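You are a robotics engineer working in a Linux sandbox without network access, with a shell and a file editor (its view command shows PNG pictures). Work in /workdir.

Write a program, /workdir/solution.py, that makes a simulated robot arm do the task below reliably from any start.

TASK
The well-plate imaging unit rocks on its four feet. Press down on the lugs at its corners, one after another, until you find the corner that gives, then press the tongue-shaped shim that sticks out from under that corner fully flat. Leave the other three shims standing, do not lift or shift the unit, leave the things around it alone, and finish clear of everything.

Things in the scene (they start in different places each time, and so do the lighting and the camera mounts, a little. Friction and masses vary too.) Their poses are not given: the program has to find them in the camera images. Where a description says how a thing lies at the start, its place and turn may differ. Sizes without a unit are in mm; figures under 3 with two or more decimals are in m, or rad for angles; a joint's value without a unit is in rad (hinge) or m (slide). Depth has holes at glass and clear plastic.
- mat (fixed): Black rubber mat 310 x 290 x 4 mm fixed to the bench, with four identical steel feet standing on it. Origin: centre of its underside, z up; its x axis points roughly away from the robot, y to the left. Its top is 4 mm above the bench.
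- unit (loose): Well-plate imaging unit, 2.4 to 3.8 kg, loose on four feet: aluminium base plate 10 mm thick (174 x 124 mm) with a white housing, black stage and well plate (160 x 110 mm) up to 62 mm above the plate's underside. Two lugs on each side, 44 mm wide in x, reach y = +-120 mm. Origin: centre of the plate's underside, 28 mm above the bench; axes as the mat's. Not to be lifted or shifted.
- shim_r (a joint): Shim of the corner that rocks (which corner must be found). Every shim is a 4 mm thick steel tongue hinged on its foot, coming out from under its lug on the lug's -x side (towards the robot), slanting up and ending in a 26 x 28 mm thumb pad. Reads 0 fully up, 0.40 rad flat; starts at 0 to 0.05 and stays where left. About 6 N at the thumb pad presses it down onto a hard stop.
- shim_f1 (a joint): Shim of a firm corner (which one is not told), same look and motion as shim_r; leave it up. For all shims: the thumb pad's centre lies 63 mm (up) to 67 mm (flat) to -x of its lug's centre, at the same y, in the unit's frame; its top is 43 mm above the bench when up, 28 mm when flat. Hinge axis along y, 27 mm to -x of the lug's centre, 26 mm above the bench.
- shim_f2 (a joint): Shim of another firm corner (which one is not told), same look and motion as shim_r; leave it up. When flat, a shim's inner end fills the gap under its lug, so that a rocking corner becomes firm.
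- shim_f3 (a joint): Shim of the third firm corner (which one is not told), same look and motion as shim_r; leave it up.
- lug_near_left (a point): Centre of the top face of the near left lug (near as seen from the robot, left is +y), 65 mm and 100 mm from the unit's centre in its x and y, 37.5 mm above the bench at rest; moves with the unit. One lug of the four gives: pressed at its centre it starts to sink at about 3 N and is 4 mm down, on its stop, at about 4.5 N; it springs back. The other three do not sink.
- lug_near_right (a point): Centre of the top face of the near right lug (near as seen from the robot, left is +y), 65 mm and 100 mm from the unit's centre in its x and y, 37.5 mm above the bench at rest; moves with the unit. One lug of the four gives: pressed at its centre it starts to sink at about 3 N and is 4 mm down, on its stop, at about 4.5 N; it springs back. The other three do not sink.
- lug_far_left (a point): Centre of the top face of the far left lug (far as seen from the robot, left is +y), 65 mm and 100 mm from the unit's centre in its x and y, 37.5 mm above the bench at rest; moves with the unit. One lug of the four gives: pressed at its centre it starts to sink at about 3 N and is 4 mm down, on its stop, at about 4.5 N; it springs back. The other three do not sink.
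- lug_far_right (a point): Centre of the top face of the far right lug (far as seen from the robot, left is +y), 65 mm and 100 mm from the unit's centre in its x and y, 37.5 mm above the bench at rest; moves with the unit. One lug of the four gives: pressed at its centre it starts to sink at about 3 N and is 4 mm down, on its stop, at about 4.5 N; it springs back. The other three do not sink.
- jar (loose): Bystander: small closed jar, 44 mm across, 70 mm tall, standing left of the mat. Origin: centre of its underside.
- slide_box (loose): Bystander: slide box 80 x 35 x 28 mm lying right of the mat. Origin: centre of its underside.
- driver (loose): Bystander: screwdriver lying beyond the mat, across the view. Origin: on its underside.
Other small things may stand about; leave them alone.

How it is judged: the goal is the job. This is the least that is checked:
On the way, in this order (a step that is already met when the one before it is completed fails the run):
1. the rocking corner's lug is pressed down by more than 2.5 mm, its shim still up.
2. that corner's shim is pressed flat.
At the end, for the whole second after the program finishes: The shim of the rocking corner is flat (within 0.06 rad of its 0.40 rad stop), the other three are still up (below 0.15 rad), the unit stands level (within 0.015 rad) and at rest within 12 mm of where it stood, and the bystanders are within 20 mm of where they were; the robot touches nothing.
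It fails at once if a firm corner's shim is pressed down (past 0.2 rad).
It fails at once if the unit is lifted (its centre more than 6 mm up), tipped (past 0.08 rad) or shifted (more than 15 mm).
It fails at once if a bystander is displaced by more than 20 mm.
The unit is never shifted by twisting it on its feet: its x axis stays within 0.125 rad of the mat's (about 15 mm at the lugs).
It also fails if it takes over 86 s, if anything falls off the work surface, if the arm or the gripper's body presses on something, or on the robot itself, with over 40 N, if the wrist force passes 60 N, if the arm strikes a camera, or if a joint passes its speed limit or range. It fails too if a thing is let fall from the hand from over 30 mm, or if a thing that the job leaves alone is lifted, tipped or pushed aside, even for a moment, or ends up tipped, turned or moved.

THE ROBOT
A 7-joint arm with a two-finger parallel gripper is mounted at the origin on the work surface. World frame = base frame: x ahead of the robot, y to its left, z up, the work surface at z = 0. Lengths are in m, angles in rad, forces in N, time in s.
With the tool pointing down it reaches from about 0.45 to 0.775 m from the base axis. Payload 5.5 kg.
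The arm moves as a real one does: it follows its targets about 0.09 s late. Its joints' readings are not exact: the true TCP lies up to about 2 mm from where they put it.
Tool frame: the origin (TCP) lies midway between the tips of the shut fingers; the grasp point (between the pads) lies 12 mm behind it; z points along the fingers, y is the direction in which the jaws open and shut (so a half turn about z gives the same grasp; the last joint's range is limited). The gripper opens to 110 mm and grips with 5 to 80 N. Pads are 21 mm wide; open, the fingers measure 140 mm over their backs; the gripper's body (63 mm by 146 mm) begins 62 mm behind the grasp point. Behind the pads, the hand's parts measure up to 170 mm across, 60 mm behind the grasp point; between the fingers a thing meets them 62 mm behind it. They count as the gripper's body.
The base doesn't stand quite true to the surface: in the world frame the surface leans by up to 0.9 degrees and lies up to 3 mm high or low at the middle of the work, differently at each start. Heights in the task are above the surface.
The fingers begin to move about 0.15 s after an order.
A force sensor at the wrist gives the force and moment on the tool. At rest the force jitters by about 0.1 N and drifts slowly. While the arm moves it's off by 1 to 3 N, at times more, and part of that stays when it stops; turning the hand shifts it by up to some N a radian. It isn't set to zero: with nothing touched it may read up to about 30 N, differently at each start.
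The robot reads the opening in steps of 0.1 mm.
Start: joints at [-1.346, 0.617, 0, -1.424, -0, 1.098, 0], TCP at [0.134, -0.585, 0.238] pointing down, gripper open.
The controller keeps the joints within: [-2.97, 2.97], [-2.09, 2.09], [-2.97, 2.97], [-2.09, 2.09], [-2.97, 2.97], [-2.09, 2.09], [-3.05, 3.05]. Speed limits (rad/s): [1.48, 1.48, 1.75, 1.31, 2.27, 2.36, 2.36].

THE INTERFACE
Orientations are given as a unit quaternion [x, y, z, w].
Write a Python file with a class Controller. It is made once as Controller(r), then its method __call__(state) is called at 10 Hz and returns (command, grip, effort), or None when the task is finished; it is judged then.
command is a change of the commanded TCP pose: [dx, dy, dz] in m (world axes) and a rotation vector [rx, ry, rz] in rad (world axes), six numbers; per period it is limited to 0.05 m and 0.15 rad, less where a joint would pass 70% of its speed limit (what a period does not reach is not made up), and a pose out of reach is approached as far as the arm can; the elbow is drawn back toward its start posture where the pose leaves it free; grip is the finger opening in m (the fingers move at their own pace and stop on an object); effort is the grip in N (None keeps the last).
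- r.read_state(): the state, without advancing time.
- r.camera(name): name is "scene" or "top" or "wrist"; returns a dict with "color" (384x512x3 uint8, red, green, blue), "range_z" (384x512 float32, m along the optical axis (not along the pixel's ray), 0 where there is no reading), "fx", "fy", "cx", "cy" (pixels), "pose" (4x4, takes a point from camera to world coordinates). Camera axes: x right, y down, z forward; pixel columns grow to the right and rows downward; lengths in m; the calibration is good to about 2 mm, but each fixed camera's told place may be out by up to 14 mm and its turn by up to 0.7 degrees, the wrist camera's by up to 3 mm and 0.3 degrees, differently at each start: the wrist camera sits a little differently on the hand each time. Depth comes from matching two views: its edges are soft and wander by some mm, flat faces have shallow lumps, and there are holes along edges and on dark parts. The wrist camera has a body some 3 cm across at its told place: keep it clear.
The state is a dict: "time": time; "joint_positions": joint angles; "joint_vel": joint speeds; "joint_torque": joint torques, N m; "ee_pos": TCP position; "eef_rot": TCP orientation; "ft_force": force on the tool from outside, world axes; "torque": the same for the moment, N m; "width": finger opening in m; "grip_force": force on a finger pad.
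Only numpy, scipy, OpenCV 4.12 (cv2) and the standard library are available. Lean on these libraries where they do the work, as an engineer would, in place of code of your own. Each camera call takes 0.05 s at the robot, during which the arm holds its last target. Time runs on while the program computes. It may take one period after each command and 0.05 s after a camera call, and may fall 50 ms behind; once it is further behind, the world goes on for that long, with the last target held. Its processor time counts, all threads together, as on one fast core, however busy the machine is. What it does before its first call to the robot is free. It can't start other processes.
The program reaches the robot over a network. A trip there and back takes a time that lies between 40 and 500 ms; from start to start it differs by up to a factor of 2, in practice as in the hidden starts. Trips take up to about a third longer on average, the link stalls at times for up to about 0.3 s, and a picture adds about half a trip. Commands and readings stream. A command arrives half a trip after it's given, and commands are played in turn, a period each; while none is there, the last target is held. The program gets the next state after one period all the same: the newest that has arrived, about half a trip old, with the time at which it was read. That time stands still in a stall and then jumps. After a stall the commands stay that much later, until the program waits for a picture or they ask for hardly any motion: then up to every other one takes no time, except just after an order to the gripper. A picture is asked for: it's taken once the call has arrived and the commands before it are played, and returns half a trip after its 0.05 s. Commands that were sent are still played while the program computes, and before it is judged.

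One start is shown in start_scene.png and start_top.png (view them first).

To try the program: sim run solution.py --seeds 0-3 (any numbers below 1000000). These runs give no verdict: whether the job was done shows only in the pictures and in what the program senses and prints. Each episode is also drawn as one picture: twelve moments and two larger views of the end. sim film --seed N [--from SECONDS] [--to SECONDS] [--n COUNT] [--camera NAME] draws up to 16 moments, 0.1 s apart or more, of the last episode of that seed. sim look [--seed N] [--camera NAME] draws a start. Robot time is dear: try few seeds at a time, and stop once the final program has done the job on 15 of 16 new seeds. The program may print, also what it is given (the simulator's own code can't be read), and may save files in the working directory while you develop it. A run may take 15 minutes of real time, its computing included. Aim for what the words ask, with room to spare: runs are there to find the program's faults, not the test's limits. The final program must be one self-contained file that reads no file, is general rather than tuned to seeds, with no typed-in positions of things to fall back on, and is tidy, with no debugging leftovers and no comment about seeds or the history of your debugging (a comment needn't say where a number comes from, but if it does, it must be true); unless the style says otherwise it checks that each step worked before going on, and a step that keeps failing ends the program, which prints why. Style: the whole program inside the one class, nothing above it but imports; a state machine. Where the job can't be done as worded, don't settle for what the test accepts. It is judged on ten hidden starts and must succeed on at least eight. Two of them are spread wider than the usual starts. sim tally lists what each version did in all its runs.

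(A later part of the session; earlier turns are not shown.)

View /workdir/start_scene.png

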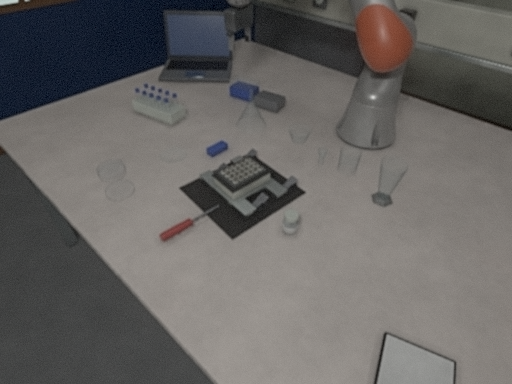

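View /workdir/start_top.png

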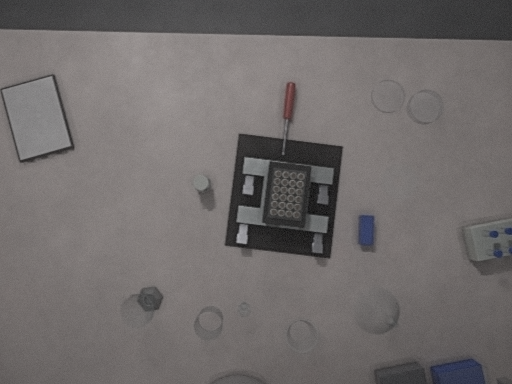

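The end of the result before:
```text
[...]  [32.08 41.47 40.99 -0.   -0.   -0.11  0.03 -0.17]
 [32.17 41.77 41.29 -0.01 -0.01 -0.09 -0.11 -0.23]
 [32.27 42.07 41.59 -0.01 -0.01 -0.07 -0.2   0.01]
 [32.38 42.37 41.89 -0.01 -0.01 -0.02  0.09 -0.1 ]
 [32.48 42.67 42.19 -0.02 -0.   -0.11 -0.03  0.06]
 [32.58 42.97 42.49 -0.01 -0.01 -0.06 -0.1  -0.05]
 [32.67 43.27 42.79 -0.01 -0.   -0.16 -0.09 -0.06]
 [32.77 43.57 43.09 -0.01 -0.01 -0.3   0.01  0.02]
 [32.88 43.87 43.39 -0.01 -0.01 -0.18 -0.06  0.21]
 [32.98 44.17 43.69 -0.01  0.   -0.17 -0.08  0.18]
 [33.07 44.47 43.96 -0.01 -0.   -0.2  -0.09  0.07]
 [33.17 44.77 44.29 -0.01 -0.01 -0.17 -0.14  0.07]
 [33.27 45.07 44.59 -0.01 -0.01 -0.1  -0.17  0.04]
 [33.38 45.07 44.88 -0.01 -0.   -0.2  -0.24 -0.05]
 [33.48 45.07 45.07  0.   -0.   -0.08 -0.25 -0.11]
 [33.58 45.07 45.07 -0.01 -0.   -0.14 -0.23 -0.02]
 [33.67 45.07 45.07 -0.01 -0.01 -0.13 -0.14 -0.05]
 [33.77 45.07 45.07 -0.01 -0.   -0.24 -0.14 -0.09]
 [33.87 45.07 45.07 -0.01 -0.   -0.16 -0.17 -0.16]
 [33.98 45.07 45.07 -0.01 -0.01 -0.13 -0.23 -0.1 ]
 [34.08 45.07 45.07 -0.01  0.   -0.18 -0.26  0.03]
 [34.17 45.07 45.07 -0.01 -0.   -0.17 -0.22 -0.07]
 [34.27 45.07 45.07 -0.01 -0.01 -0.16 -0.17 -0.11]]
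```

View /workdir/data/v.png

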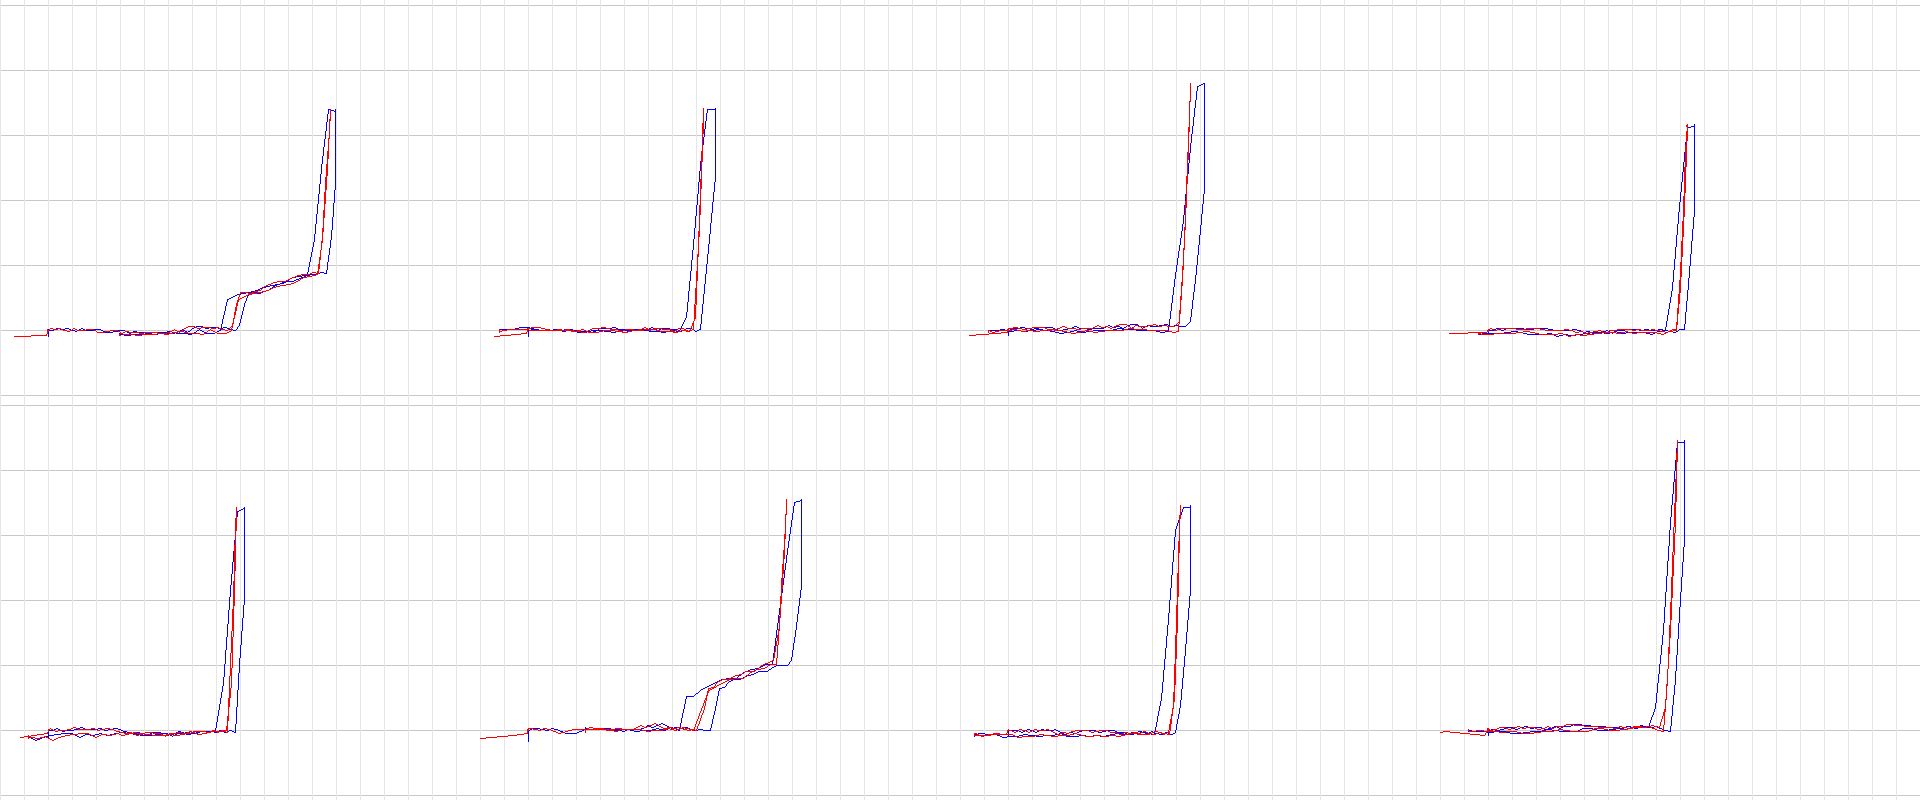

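```bash
cd /workdir; cat > solution.py <<'E'
import cv2
import numpy as np
from scipy.ndimage import map_coordinates
from scipy.optimize import least_squares
from scipy.spatial.transform import Rotation


class Controller:
    """Finds the rocking corner of the imaging unit by touch and presses its shim flat.

    A state machine; state NAME is run by the method _on_NAME, once a period:

        find -> survey -> next_lug -> lower -> tare -> press_lug -> judge_lug
        judge_lug -> next_lug (firm or unclear) or to_shim (it gives)
        to_shim -> lower -> tare -> press_shim -> judge_shim -> verify
        verify -> done, or to_shim (not flat yet)

    Travel between them goes through the states move and settle. All pressing is done
    with the tips of the shut fingers. Units are m, rad, N and s.
    """

    # The unit, in its own frame; heights are above the bench.
    LUGS = {"near right": (-0.065, -0.100), "far right": (0.065, -0.100),
            "far left": (0.065, 0.100), "near left": (-0.065, 0.100)}
    LUG_TOP = 0.0375
    UNIT_TOP = 0.090
    HINGE_BACK, HINGE_HEIGHT = 0.027, 0.026   # "back" is to -x of the lug's centre
    PAD_BACK_UP, PAD_TOP_UP = 0.063, 0.043
    PAD_BACK_FLAT, PAD_TOP_FLAT = 0.067, 0.028
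    PAD_TIP_UP = 0.049                        # highest edge of a standing shim

    # Vision.
    WORKSPACE = ((0.25, 1.0), (-0.5, 0.5))    # x and y range searched for the unit
    MODEL_HALF = 0.16                         # half the side of the model's height map
    MIN_MATCH = 0.7
    VIEW_POINT = (0.0, -0.010, 0.25)          # TCP place that shows every lug and shim

    # Travel.
    TIP_HALF = 0.0105                         # half the fingertips' width in x
    GRIP_FORCE = 40.0
    TRAVEL_HEIGHT = UNIT_TOP + 0.03
    ACCELERATION = 0.6
    TURN_SPEED = 0.7
    GAP_SEEN, GAP_FELT = 0.010, 0.005         # hover gap before and after the first touch

    # Pressing. Contact is stiff and readings come late, so besides the step per period
    # each pace limits how far the command may lead the newest measured height.
    SLOW = (0.0002, 0.0008)
    BRISK = (0.0005, 0.0015)
    TOUCH_FORCE = 1.5
    LUG_STOP_FORCE = 7.5
    SHIM_STOP_FORCE = 14.0

    PERIOD = 0.1
    MAX_TRIES = 3
    DEADLINE = 81.0

    def __init__(self, r):
        self.robot = r
        self.sensed = r.read_state()
        self.fresh = True             # whether the newest reading differs from the last
        self.position = self.rotation = None   # the commanded TCP pose
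        self._adopt_measured_pose()

        self.centre = None            # the unit's x and y
        self.yaw = 0.0
        self.bench = None             # plane z = a x + b y + c, as (a, b, c)
        self.height_bias = 0.0        # felt height less seen height
        self.gap = self.GAP_SEEN

        self.untested = list(self.LUGS)
        self.corner = None
        self.hover = None             # where the next press starts
        self.press_state = None
        self.zero_force = 0.0
        self.trace = []               # (z, upward force) along the current press
        self.shim_on_stop = False

        self.path = []
        self.after_move = None
        self.failures = {}
        self.giving_up = False
        self._enter("find")

    def __call__(self, state):
        if self.state == "done":
            return None
        self.fresh = state["time"] > self.sensed["time"]
        self.sensed = state
        if self.fresh:
            self.readings.append(state)
        if state["time"] > self.DEADLINE and not self.giving_up:
            self._give_up("out of time")

        self.command = np.zeros(6)
        getattr(self, "_on_" + self.state)()
        return self.command, 0.0, self.GRIP_FORCE

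    # ---------------------------------------------------------------- transitions

    def _enter(self, state):
        self.state = state
        self.readings = []            # fresh readings since the state was entered

    def _go(self, waypoints, then):
        """Travel through the waypoints, the hand square to the unit, then enter a state."""
        facing = Rotation.from_euler("yz", [np.pi, self.yaw])
        if self.centre is None:
            facing = self.rotation
        self.path = []
        position, rotation = self.position, self.rotation
        for waypoint in waypoints:
            self.path += self._leg(position, rotation, waypoint, facing)
            position, rotation = waypoint, facing
        self.after_move = then
        self._enter("move")

    def _may_retry(self, problem):
        """Count a failure; gives up and returns False once it has come too often."""
        self.failures[problem] = self.failures.get(problem, 0) + 1
        if self.failures[problem] >= self.MAX_TRIES:
            self._give_up(problem)
            return False
        print(f"Trying again: {problem}.")
        return True

    def _give_up(self, reason):
        print(f"Giving up: {reason}.")
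        self.giving_up = True
        self._go([self._above(self.position)], "done")

    # --------------------------------------------------------------------- states

    def _on_move(self):
        self._steer(*self.path.pop(0))
        if not self.path:
            self._enter("settle")

    def _on_settle(self):
        """Wait for the arm to arrive; make up what it has not reached."""
        miss = np.linalg.norm(self.sensed["ee_pos"] - self.position)
        twist = (Rotation.from_quat(self.sensed["eef_rot"]) * self.rotation.inv()).magnitude()
        if miss < 0.0003 and twist < 0.005:
            self._enter(self.after_move)
        elif len(self.readings) > 15:
            if self.giving_up:
                self._enter("done")
                return
            goal = self.position
            self._adopt_measured_pose()
            if self._may_retry(f"the arm does not reach {np.round(goal, 3)}"):
                self._go([goal], self.after_move)

    def _on_find(self):
        """Place the unit roughly with the top camera."""
        if self._locate(self._cloud("top")):
            self._go([self._world(*self.VIEW_POINT)], "survey")
        else:
            self._may_retry("the top camera does not find the unit")

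    def _on_survey(self):
        """Place the unit closely with the wrist camera."""
        if len(self.readings) < 2:
            return
        points = self._cloud("wrist")
        if self.sensed["width"] > 0.003:
            problem = "the fingers are not shut"
        elif not self._locate(points):
            problem = "the wrist camera does not find the unit"
        elif any(self._shim_look(points, corner) != "up" for corner in self.LUGS):
            problem = "the wrist camera does not show four standing shims"
        else:
            self._enter("next_lug")
            return
        if self._may_retry(problem):
            self._go([self._world(*self.VIEW_POINT)], "survey")

    def _on_next_lug(self):
        if not self.untested:
            if not self._may_retry("none of the four lugs gives"):
                return
            self.untested = list(self.LUGS)[::-1]
        self.corner = self.untested[0]
        self._approach(self._world(*self.LUGS[self.corner], self.LUG_TOP + self.gap), "press_lug")

    def _on_lower(self):
        self._go([self.hover], "tare")

    def _on_tare(self):
        """Zero the force sensor at rest, just above the thing to be pressed."""
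        if len(self.readings) >= 5:
            self.zero_force = np.mean([s["ft_force"][2] for s in self.readings[-3:]])
            self.trace = [(self.sensed["ee_pos"][2], 0.0)]
            self._enter(self.press_state)

    def _on_press_lug(self):
        lug = self.LUGS[self.corner]
        floor = self._world(*lug, self.LUG_TOP - self.gap - 0.005)[2]
        if self._feel() > self.LUG_STOP_FORCE or self.position[2] < floor:
            self._enter("judge_lug")
        else:
            self._steer(np.append(self.position[:2], self._next_z(*self.SLOW)), self.rotation)

    def _on_judge_lug(self):
        """Tell from the travel between first touch and hard stop whether the lug gave."""
        z, force = np.array(self.trace).T
        touch = np.flatnonzero(force < self.TOUCH_FORCE)[-1]
        sink = z[touch] - z[-1]
        clean = touch >= 3 and force[-1] > self.LUG_STOP_FORCE
        firm = clean and sink < 0.0015
        # A lug that gives pushes back with a sudden step, which sensor drift does not.
        gives = (clean and 0.0028 < sink < 0.0055
                 and np.median(force[touch + 1:]) - np.median(force[:touch + 1][-6:]) > 2.0)
        if not (firm or gives):
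            if self._may_retry(f"the press on the {self.corner} lug is unclear"):
                self._enter("next_lug")
            return

        print(f"The {self.corner} lug {'gives' if gives else 'is firm'}: "
              f"{sink * 1000:.1f} mm from touch to stop.")
        self.height_bias += z[touch] - self._world(*self.LUGS[self.corner], self.LUG_TOP)[2]
        self.gap = self.GAP_FELT
        self.untested.remove(self.corner)
        self._enter("to_shim" if gives else "next_lug")

    def _on_to_shim(self):
        self._approach(self._shim_point(self.PAD_TIP_UP + self.gap), "press_shim")

    def _on_press_shim(self):
        """Follow the thumb pad down its arc, slowing before the hard stop."""
        flat_z = self._shim_point(self.PAD_TOP_FLAT)[2]
        to_go = self.position[2] - flat_z
        if self._feel() > self.SHIM_STOP_FORCE or to_go < -0.004:
            self._enter("judge_shim")
            return
        z = self._next_z(*(self.BRISK if to_go > 0.002 else self.SLOW))
        on_arc = self._shim_point(self.PAD_TOP_FLAT + z - flat_z)
        self._steer(np.append(on_arc[:2], z), self.rotation)

    def _on_judge_shim(self):
        """Hold a moment, check that the stop lies where a flat pad would, and withdraw."""
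        if len(self.readings) < 3:
            return
        off = self.sensed["ee_pos"][2] - self._shim_point(self.PAD_TOP_FLAT)[2]
        force = self._feel()
        self.shim_on_stop = abs(off) < 0.002 and force > 0.8 * self.SHIM_STOP_FORCE
        print(f"The {self.corner} shim takes {force:.0f} N at {off * 1000:+.1f} mm from flat.")
        self._go([self._above(self.position), self._world(*self.VIEW_POINT)], "verify")

    def _on_verify(self):
        """Look at all four shims from above, clear of everything."""
        if len(self.readings) < 2:
            return
        points = self._cloud("wrist")
        stood_at = self.centre
        if not self._locate(points):
            self._may_retry("the wrist camera does not find the unit for the last check")
            return
        looks = {corner: self._shim_look(points, corner) for corner in self.LUGS}
        if looks.pop(self.corner) != "flat" or not self.shim_on_stop:
            if self._may_retry(f"the {self.corner} shim is not flat on its stop"):
                self._enter("to_shim")
        elif any(look != "up" for look in looks.values()):
            self._may_retry("the other three shims are not all seen standing")
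        else:
            shift = np.linalg.norm(self.centre - stood_at)
            print(f"Done: the {self.corner} shim is flat, the other three stand, "
                  f"and the unit is seen {shift * 1000:.1f} mm from where it was.")
            self._enter("done")

    # ----------------------------------------------------------- motion and touch

    def _adopt_measured_pose(self):
        self.position = np.array(self.sensed["ee_pos"])
        self.rotation = Rotation.from_quat(self.sensed["eef_rot"])

    def _steer(self, position, rotation):
        """Make this period's command take the TCP to the given pose."""
        turn = (rotation * self.rotation.inv()).as_rotvec()
        self.command = np.concatenate([position - self.position, turn])
        self.position, self.rotation = position, rotation

    def _leg(self, start, start_rotation, end, end_rotation):
        """Poses, one a period, of an eased move that curves round the robot's base."""
        a, b = (np.array([np.hypot(p[0], p[1]), np.arctan2(p[1], p[0]), p[2]])
                for p in (start, end))
        turn = (end_rotation * start_rotation.inv()).as_rotvec()
        duration = max(np.sqrt(6 * np.linalg.norm(end - start) / self.ACCELERATION),
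                       np.linalg.norm(turn) / self.TURN_SPEED)
        poses = []
        for t in np.linspace(0, 1, int(duration / self.PERIOD) + 2)[1:]:
            share = t * t * (3 - 2 * t)
            radius, bearing, z = a + share * (b - a)
            poses.append((np.array([radius * np.cos(bearing), radius * np.sin(bearing), z]),
                          Rotation.from_rotvec(share * turn) * start_rotation))
        return poses

    def _approach(self, hover, press_state):
        """Rise, cross over the unit and prepare a press that starts at the hover point."""
        self.hover, self.press_state = hover, press_state
        self._go([self._above(self.position), self._above(hover)], "lower")

    def _above(self, point):
        return np.array([point[0], point[1], max(point[2], self.TRAVEL_HEIGHT)])

    def _next_z(self, step, lead):
        """The commanded height one step lower, as far as the allowed lead permits."""
        z = self.position[2]
        return np.clip(self.sensed["ee_pos"][2] - lead, z - step, z)

    def _feel(self):
        """The upward force on the fingertips; fresh readings are added to the trace."""
        force = self.sensed["ft_force"][2] - self.zero_force
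        if self.fresh:
            self.trace.append((self.sensed["ee_pos"][2], force))
        return force

    # ------------------------------------------------------------------- geometry

    @staticmethod
    def _turned(xy, angle):
        c, s = np.cos(angle), np.sin(angle)
        return np.asarray(xy) @ np.array([[c, s], [-s, c]])

    @staticmethod
    def _heights(points, plane):
        return points[:, 2] - points[:, :2] @ plane[:2] - plane[2]

    def _world(self, x, y, height):
        """The world point at x, y in the unit's frame and a height above the bench."""
        xy = self.centre + self._turned((x, y), self.yaw)
        return np.append(xy, xy @ self.bench[:2] + self.bench[2] + self.height_bias + height)

    def _shim_point(self, height):
        """TCP place at a height such that the fingertips' edge does not slide on the pad."""
        lever = self.PAD_BACK_FLAT + self.TIP_HALF - self.HINGE_BACK
        rise = np.clip(height, self.PAD_TOP_FLAT, self.PAD_TIP_UP) - self.HINGE_HEIGHT
        back = self.HINGE_BACK + np.sqrt(lever ** 2 - rise ** 2) - self.TIP_HALF
        x, y = self.LUGS[self.corner]
        return self._world(x - back, y, height)

    # --------------------------------------------------------------------- vision

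    def _cloud(self, camera):
        """World points in the workspace, without those too high to belong to the unit."""
        picture = self.robot.camera(camera)
        v, u = np.nonzero(picture["range_z"] > 0)
        rays = np.column_stack([(u - picture["cx"]) / picture["fx"],
                                (v - picture["cy"]) / picture["fy"], np.ones(len(u))])
        pose = picture["pose"]
        points = (rays * picture["range_z"][v, u, None]) @ pose[:3, :3].T + pose[:3, 3]
        low, high = np.transpose(self.WORKSPACE + ((-0.05, self.UNIT_TOP + 0.05),))
        return points[np.all((points > low) & (points < high), axis=1)]

    def _locate(self, points):
        """Update the bench plane and the unit's pose; False if the unit is not seen."""
        if len(points) < 5000:
            return False
        bench = self._fit_bench(points)
        heights = self._heights(points, bench)
        match, pose = self._search(points[:, :2], heights)
        if match < self.MIN_MATCH:
            return False
        pose = self._refine(points[:, :2], heights, pose)
        self.bench, self.centre, self.yaw = bench, pose[:2], pose[2]
        return True

    def _fit_bench(self, points):
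        """The plane of the bench, which makes up the lowest large part of the view."""
        points = points[::7]
        plane = np.array([0.0, 0.0, np.percentile(points[:, 2], 30)])
        for tolerance in (0.015, 0.008, 0.004, 0.003, 0.002, 0.002):
            near = points[np.abs(self._heights(points, plane)) < tolerance]
            design = np.column_stack([near[:, :2], np.ones(len(near))])
            plane = np.linalg.lstsq(design, near[:, 2], rcond=None)[0]
        return plane

    def _model(self, cell, yaw):
        """Height map of the mat, the standing shims and the unit; rows run along x."""
        n = round(self.MODEL_HALF / cell)
        grid = np.moveaxis(np.mgrid[-n:n + 1, -n:n + 1], 0, -1) * cell
        x, y = np.moveaxis(self._turned(grid, -yaw), -1, 0)

        def box(x0, y0, length, width):
            return (np.abs(x - x0) < length / 2) & (np.abs(y - y0) < width / 2)

        model = np.zeros(x.shape, np.float32)
        model[box(0, 0, 0.310, 0.290)] = 0.004
        slope = (self.PAD_TOP_UP - self.PAD_TOP_FLAT) / (self.PAD_BACK_UP - self.HINGE_BACK)
        for lug_x, lug_y in self.LUGS.values():
            shim = box(lug_x - 0.048, lug_y, 0.054, 0.026)
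            model[shim] = self.PAD_TOP_FLAT + slope * (lug_x - self.HINGE_BACK - x[shim])
            model[box(lug_x, 0, 0.044, 0.240)] = self.LUG_TOP
        model[box(0, 0, 0.174, 0.124)] = self.LUG_TOP
        model[box(0, 0, 0.160, 0.110)] = self.UNIT_TOP - 0.010
        return model

    def _search(self, xy, heights):
        """Best match of the model over the workspace, as (score, (x, y, yaw))."""
        cell = 0.004
        edges = [np.arange(low, high, cell) for low, high in self.WORKSPACE]
        total, count = (cv2.GaussianBlur(np.histogram2d(*xy.T, edges, weights=w)[0], (0, 0), 1)
                        for w in (np.clip(heights, 0, self.UNIT_TOP), None))
        seen = (total / (count + 1e-6)).astype(np.float32)
        origin = np.array([e[0] for e in edges]) + cell / 2 + self.MODEL_HALF
        matches = []
        for yaw in np.linspace(-0.9, 0.9, 37):
            model = cv2.GaussianBlur(self._model(cell, yaw), (0, 0), 1)
            scores = cv2.matchTemplate(seen, model, cv2.TM_CCOEFF_NORMED)
            _, score, _, (column, row) = cv2.minMaxLoc(scores)
            matches.append((score, np.append(origin + cell * np.array([row, column]), yaw)))
        return max(matches, key=lambda match: match[0])

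    def _refine(self, xy, heights, pose):
        """Fit (x, y, yaw) closely to the outline of the lugs and shims."""
        cell = 0.0007
        middle = round(self.MODEL_HALF / cell)
        model = cv2.GaussianBlur(self._model(cell, 0.0), (0, 0), 0.002 / cell)
        x, y = np.abs(self._turned(xy - pose[:2], -pose[2])).T
        beside = np.flatnonzero((x < 0.15) & (y > 0.072) & (y < 0.14))
        beside = beside[::len(beside) // 12000 + 1]

        def misfit(p):
            index = self._turned(xy[beside] - p[:2], -p[2]).T / cell + middle
            return map_coordinates(model, index, output=float, order=1) - heights[beside]

        return least_squares(misfit, pose, loss="soft_l1", f_scale=0.004,
                             x_scale=(1, 1, 10), ftol=1e-5, max_nfev=25).x

    def _shim_look(self, points, corner):
        """How a corner's shim looks by the height of its pad: up, flat or unclear."""
        x, y = self.LUGS[corner]
        local = self._turned(points[:, :2] - self.centre, -self.yaw)
        heights = self._heights(points, self.bench)
        lug, pad = (heights[np.linalg.norm(local - (x - back, y), axis=1) < 0.007]
                    for back in (0.0, self.PAD_BACK_UP))
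        if min(len(lug), len(pad)) < 10:
            return "unclear"
        top = self.LUG_TOP + np.median(pad) - np.median(lug)
        if abs(top - self.PAD_TOP_FLAT) < 0.0022:
            return "flat"
        return "up" if abs(top - self.PAD_TOP_UP) < 0.005 else "unclear"
E
cat > t1.py <<'E'
import pickle,glob,time,numpy as np
from solution import Controller
np.set_printoptions(precision=4,suppress=True)
class Rb:
    def __init__(s,st): s.st=st
    def read_state(s): return s.st
    def camera(s,n): return s.c
for f in sorted(glob.glob('data/p0_*')):
    d=pickle.load(open(f,'rb')); r=Rb(d['state']); r.c=d['top']; c=Controller(r); t=time.time()
    print(c._locate(c._cloud('')),c.centre,c.yaw,c.bench,time.time()-t)
for f in sorted(glob.glob('data/p1_*')):
    log,im,u=pickle.load(open(f,'rb')); r=Rb(log[0][2]); c=Controller(r)
    T=[]
    for i in range(4):
        L=[l[2] for l in log if l[0]=='lug%d'%i]; j=next(j for j in range(11,999) if L[j]['ft_force'][2]-L[11]['ft_force'][2]>1.5); T.append(L[j-1]['ee_pos'])
    T=np.array(T)
    for k in (0,1):
        r.c=im[k]; t=time.time(); P=c._cloud(''); print(c._locate(P),c.centre,c.yaw,c.bench,time.time()-t,c._search(P[:,:2],c._heights(P,c.bench)))
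        print([c._shim_look(P,k) for k in c.LUGS],'touch h',c._heights(T,c.bench)*1e3)
        loc=c._turned(P[:,:2]-c.centre,-c.yaw);h=c._heights(P,c.bench)
        print(np.array([[np.median(h[np.linalg.norm(loc-(x-b,y),axis=1)<.007])*1e3 for x,y in list(c.LUGS.values())[::-1]] for b in (0,.063)]))
E
python3 t1.py
```

```text
True [0.5727 0.0653] 0.19557527991061444 [-0.0161  0.0102  0.0085] 0.14351201057434082
True [ 0.638 -0.08 ] -0.17662053874417757 [0.0072 0.0126 0.0063] 0.11654448509216309
True [ 0.5599 -0.0031] 0.04093304264435888 [ 0.0113 -0.0038  0.0008] 0.09122824668884277
True [0.5728 0.047 ] -0.23007150773672136 [-0.0039  0.0105  0.0112] 0.10638785362243652
True [0.5781 0.0454] 0.1967909494994251 [-0.0138 -0.0024  0.009 ] 0.14897727966308594 (0.9517968893051147, array([0.576, 0.042, 0.2  ]))
['up', 'up', 'up', 'up'] touch h [36.3574 36.8529 36.8039 36.404 ]
[[36.4071 37.2206 37.1325 37.219 ]
 [42.089  43.0927 41.3611 42.4171]]
True [ 0.784 -0.294] -0.6 [-0.0015 -0.0019  0.0029] 0.08190631866455078 (1.0, array([ 0.784, -0.294, -0.6  ]))
['unclear', 'unclear', 'unclear', 'unclear'] touch h [36.3511 35.2677 34.825  36.0039]
[[nan nan nan nan]
 [nan nan nan nan]]
True [ 0.832 -0.338] -0.5 [0.0018 0.0092 0.0023] 0.09996461868286133 (0.9242684245109558, array([ 0.832, -0.338, -0.5  ]))
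['unclear', 'unclear', 'unclear', 'unclear'] touch h [36.6979 36.4534 36.8687 37.2134]
[[nan nan nan nan]
 [nan nan nan nan]]
True [ 0.688 -0.314] -0.9 [ 0.0147  0.0063 -0.0038] 0.08041048049926758 (1.0, array([ 0.688, -0.314, -0.9  ]))
['unclear', 'unclear', 'unclear', 'unclear'] touch h [36.5961 34.6372 35.1111 37.1702]
[[nan nan nan nan]
 [nan nan nan nan]]
numpy/_core/fromnumeric.py:3860: RuntimeWarning: Mean of empty slice.
  return _methods._mean(a, axis=axis, dtype=dtype,
numpy/_core/_methods.py:144: RuntimeWarning: invalid value encountered in scalar divide
  ret = ret.dtype.type(ret / rcount)
```

```bash
cd /workdir; python3 - <<'E'
s=open('solution.py').read()
s=s.replace("scores = cv2.matchTemplate(seen, model, cv2.TM_CCOEFF_NORMED)","scores = 1 - cv2.matchTemplate(seen, model, cv2.TM_SQDIFF) / np.sum(model ** 2)")
s=s.replace('''"""Best match of the model over the workspace, as (score, (x, y, yaw))."""''','''"""The model's best match, as (score, (x, y, yaw)); bare bench scores 0, at best 1."""''')
open('solution.py','w').write(s)
E
python3 t1.py
```

```text
True [0.5727 0.0653] 0.19557527991061444 [-0.0161  0.0102  0.0085] 0.10905671119689941
True [ 0.638 -0.08 ] -0.17662053874417757 [0.0072 0.0126 0.0063] 0.09242939949035645
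True [ 0.5599 -0.0031] 0.04093304264435888 [ 0.0113 -0.0038  0.0008] 0.08837604522705078
True [0.5728 0.047 ] -0.23007150773672136 [-0.0039  0.0105  0.0112] 0.10827803611755371
True [0.5781 0.0454] 0.1967909494994251 [-0.0138 -0.0024  0.009 ] 0.11529088020324707 (0.9181190729141235, array([0.576, 0.042, 0.2  ]))
['up', 'up', 'up', 'up'] touch h [36.3574 36.8529 36.8039 36.404 ]
[[36.4071 37.2206 37.1325 37.219 ]
 [42.089  43.0927 41.3611 42.4171]]
True [0.5785 0.0455] 0.19906465760259112 [-0.0015 -0.0019  0.0029] 0.12333536148071289 (0.8593803644180298, array([0.572, 0.042, 0.2  ]))
['up', 'up', 'up', 'up'] touch h [36.3511 35.2677 34.825  36.0039]
[[36.9728 35.2949 34.93   36.8306]
 [43.0092 41.9357 39.8035 42.562 ]]
True [0.5618 0.0426] -0.20923765820808626 [0.0018 0.0092 0.0023] 0.11305856704711914 (0.8217800259590149, array([ 0.564,  0.042, -0.2  ]))
['up', 'up', 'up', 'up'] touch h [36.6979 36.4534 36.8687 37.2134]
[[37.5202 36.2256 36.443  37.3203]
 [43.146  41.1627 42.3944 42.546 ]]
True [0.5621 0.0423] -0.2095933811793581 [ 0.0147  0.0063 -0.0038] 0.12148332595825195 (0.8849905729293823, array([ 0.56 ,  0.042, -0.2  ]))
['up', 'up', 'up', 'up'] touch h [36.5961 34.6372 35.1111 37.1702]
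[[37.0691 34.6902 34.6714 37.3593]
 [41.8461 39.741  40.9806 42.2398]]
```

```bash
cd /workdir; python3 - <<'E'
s=open('solution.py').read()
a=s.index("    def _locate(");b=s.index("    def _model(")
s=s[:a]+'''    def _locate(self, points):
        """Update the unit's pose and the bench plane; False if the unit is not seen."""
        if len(points) < 5000:
            return False
        heights = self._heights(points, self._fit_plane(points[::7]))
        match, pose = self._search(points[:, :2], heights)
        if match < self.MIN_MATCH:
            return False
        pose = self._refine(points[:, :2], heights, pose)
        centre, yaw = pose[:2], pose[2]
        lugs = [self._patch(points, centre + self._turned(lug, yaw), 0.012)
                for lug in self.LUGS.values()]
        if min(map(len, lugs)) < 10:
            return False
        # The mat hides the bench near the unit, so the lug tops set the working plane.
        self.bench = self._fit_plane(np.vstack(lugs)) - (0, 0, self.LUG_TOP)
        self.centre, self.yaw = centre, yaw
        return True

    @staticmethod
    def _patch(points, place, radius):
        return points[np.linalg.norm(points[:, :2] - place[:2], axis=1) < radius]

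    def _fit_plane(self, points):
        """The nearly level plane that holds the lowest large share of the points."""
        plane = np.array([0.0, 0.0, np.percentile(points[:, 2], 30)])
        for tolerance in (0.015, 0.008, 0.004, 0.003, 0.002, 0.002):
            near = points[np.abs(self._heights(points, plane)) < tolerance]
            design = np.column_stack([near[:, :2], np.ones(len(near))])
            plane = np.linalg.lstsq(design, near[:, 2], rcond=None)[0]
        return plane

'''+s[b:]
a=s.index("        local = self._turned(points[:, :2] - self.centre");b=s.index("        if min(len(lug), len(pad))")
s=s[:a]+'''        lug, pad = (self._heights(self._patch(points, self._world(x - back, y, 0), 0.007),
                                  self.bench) for back in (0.0, self.PAD_BACK_UP))
'''+s[b:]
s=s.replace("MIN_MATCH = 0.7","MIN_MATCH = 0.6")
open('solution.py','w').write(s)
E
python3 t1.py | grep -v '^ \?\[\[\? \?[0-9]'; sim run solution.py --seeds 0-3
```

```text
True [0.5727 0.0653] 0.19557527991061444 [-0.0174  0.012   0.0097] 0.1695079803466797
True [ 0.638 -0.08 ] -0.17662053874417757 [ 0.014   0.0018 -0.0006] 0.16035699844360352
True [ 0.5599 -0.0031] 0.04093304264435888 [ 0.0318 -0.0056 -0.0122] 0.1240077018737793
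True [0.5728 0.047 ] -0.23007150773672136 [0.0024 0.0177 0.0077] 0.1077883243560791
True [0.5781 0.0454] 0.1967909494994251 [-0.0127 -0.0038  0.008 ] 0.13077688217163086 (0.915103018283844, array([0.576, 0.042, 0.2  ]))
['up', 'up', 'up', 'up'] touch h [37.0207 37.415  37.0461 36.7473]
True [0.5785 0.0455] 0.19906465760259112 [-0.0156 -0.0038  0.0096] 0.15700745582580566 (0.8514375686645508, array([0.572, 0.042, 0.2  ]))
['up', 'up', 'up', 'up'] touch h [36.8415 37.5983 37.3351 36.6738]
True [0.5618 0.0426] -0.20923765820808626 [-0.0056  0.0099  0.006 ] 0.13831472396850586 (0.8211866021156311, array([ 0.564,  0.042, -0.2  ]))
['up', 'up', 'up', 'up'] touch h [36.8131 37.5329 37.7392 37.1195]
True [0.5621 0.0423] -0.2095933811793581 [-0.0048  0.0099  0.0055] 0.1405775547027588 (0.8816874623298645, array([ 0.56 ,  0.042, -0.2  ]))
['up', 'up', 'up', 'up'] touch h [36.8929 37.5145 37.7486 37.2271]
seed 0: ran (47.46 s, 0.19 s of it while the program computed)
  peaks (forces smoothed over 0.04 s; joint_speed as a share of its limit): {'wrist_N': 21.42, 'joint_speed': 0.43}
  printed:
    The near right lug is firm: 0.3 mm from touch to stop.
    The far right lug is firm: 0.3 mm from touch to stop.
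    The far left lug gives: 3.4 mm from touch to stop.
    The far left shim takes 20 N at -1.1 mm from flat.
    Done: the far left shim is flat, the other three stand, and the unit is seen 0.5 mm from where it was.
seed 1: ran (55.06 s, 0.25 s of it while the program computed)
  peaks (forces smoothed over 0.04 s; joint_speed as a share of its limit): {'wrist_N': 25.67, 'joint_speed': 0.43}
  printed:
    The near right lug is firm: 0.3 mm from touch to stop.
    The far right lug is firm: 0.3 mm from touch to stop.
    The far left lug is firm: 0.4 mm from touch to stop.
    The near left lug gives: 3.7 mm from touch to stop.
    The near left shim takes 25 N at -1.2 mm from flat.
    Done: the near left shim is flat, the other three stand, and the unit is seen 0.2 mm from where it was.
seed 2: ran (33.77 s, 0.2 s of it while the program computed)
  peaks (forces smoothed over 0.04 s; joint_speed as a share of its limit): {'wrist_N': 23.37, 'joint_speed': 0.4}
  printed:
    The near right lug gives: 3.6 mm from touch to stop.
    The near right shim takes 23 N at -1.0 mm from flat.
    Done: the near right shim is flat, the other three stand, and the unit is seen 0.4 mm from where it was.
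seed 3: ran (48.64 s, 0.33 s of it while the program computed)
  peaks (forces smoothed over 0.04 s; joint_speed as a share of its limit): {'wrist_N': 22.9, 'joint_speed': 0.41}
  printed:
    The near right lug is firm: 0.3 mm from touch to stop.
    The far right lug is firm: 0.4 mm from touch to stop.
    The far left lug gives: 3.7 mm from touch to stop.
    The far left shim takes 22 N at -1.2 mm from flat.
    Done: the far left shim is flat, the other three stand, and the unit is seen 0.2 mm from where it was.
seed 0 drawn, picture: /workdir/pics/film_10_0.png
seed 1 drawn, picture: /workdir/pics/film_10_1.png
seed 2 drawn, picture: /workdir/pics/film_10_2.png
seed 3 drawn, picture: /workdir/pics/film_10_3.png
4 run
```

View /workdir/pics/film_10_0.png

```bash
cd /workdir; sim film --seed 0 --from 35 --to 45 --n 12 --camera wrist
```

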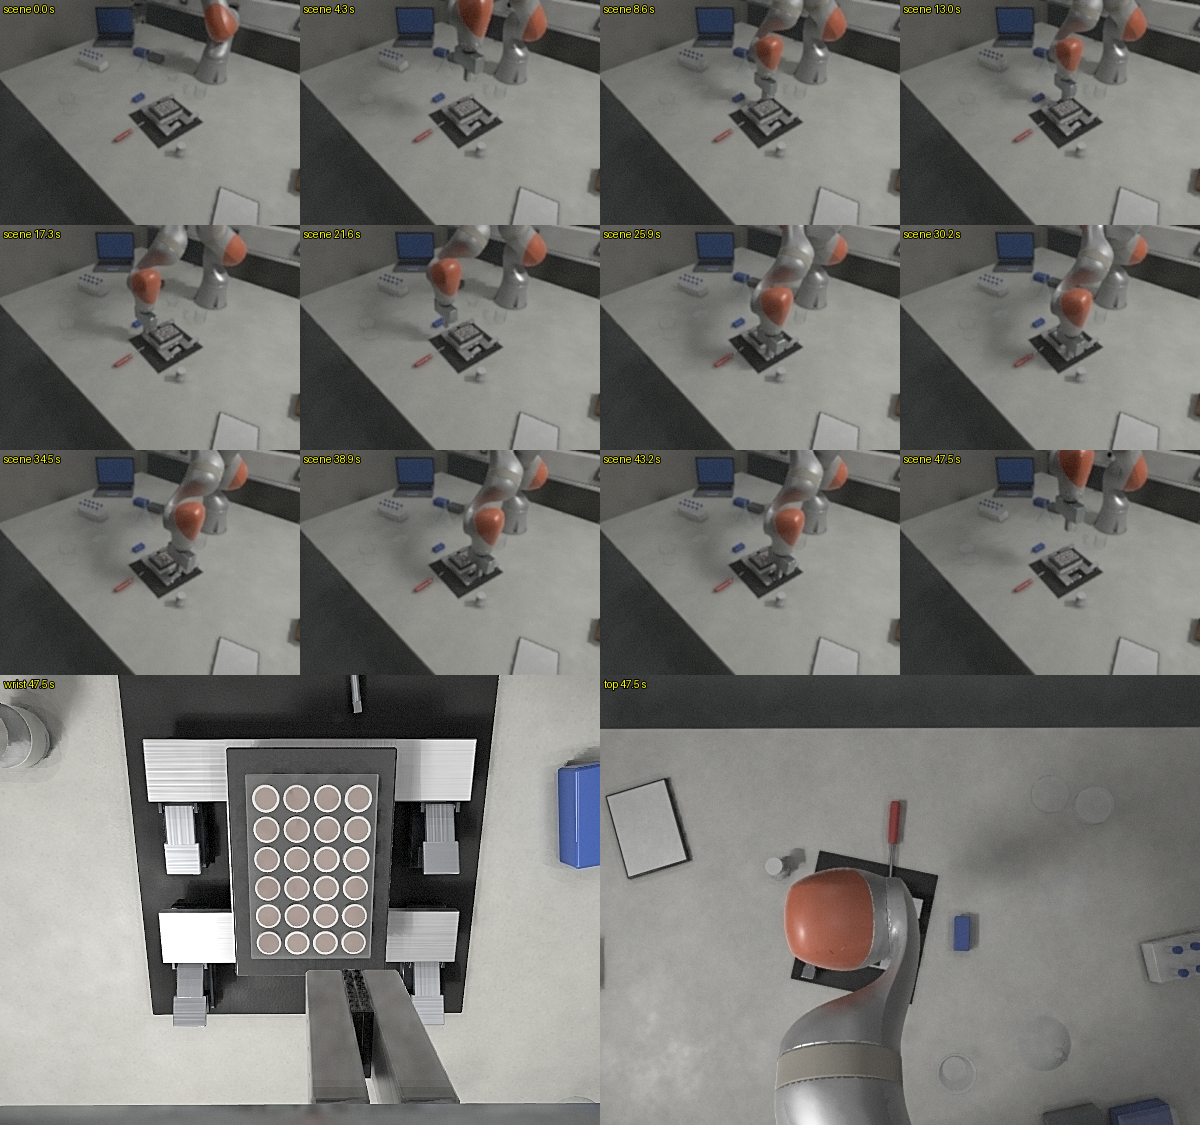

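```text
picture: /workdir/pics/part_0_0.png
```

View /workdir/pics/part_0_0.png

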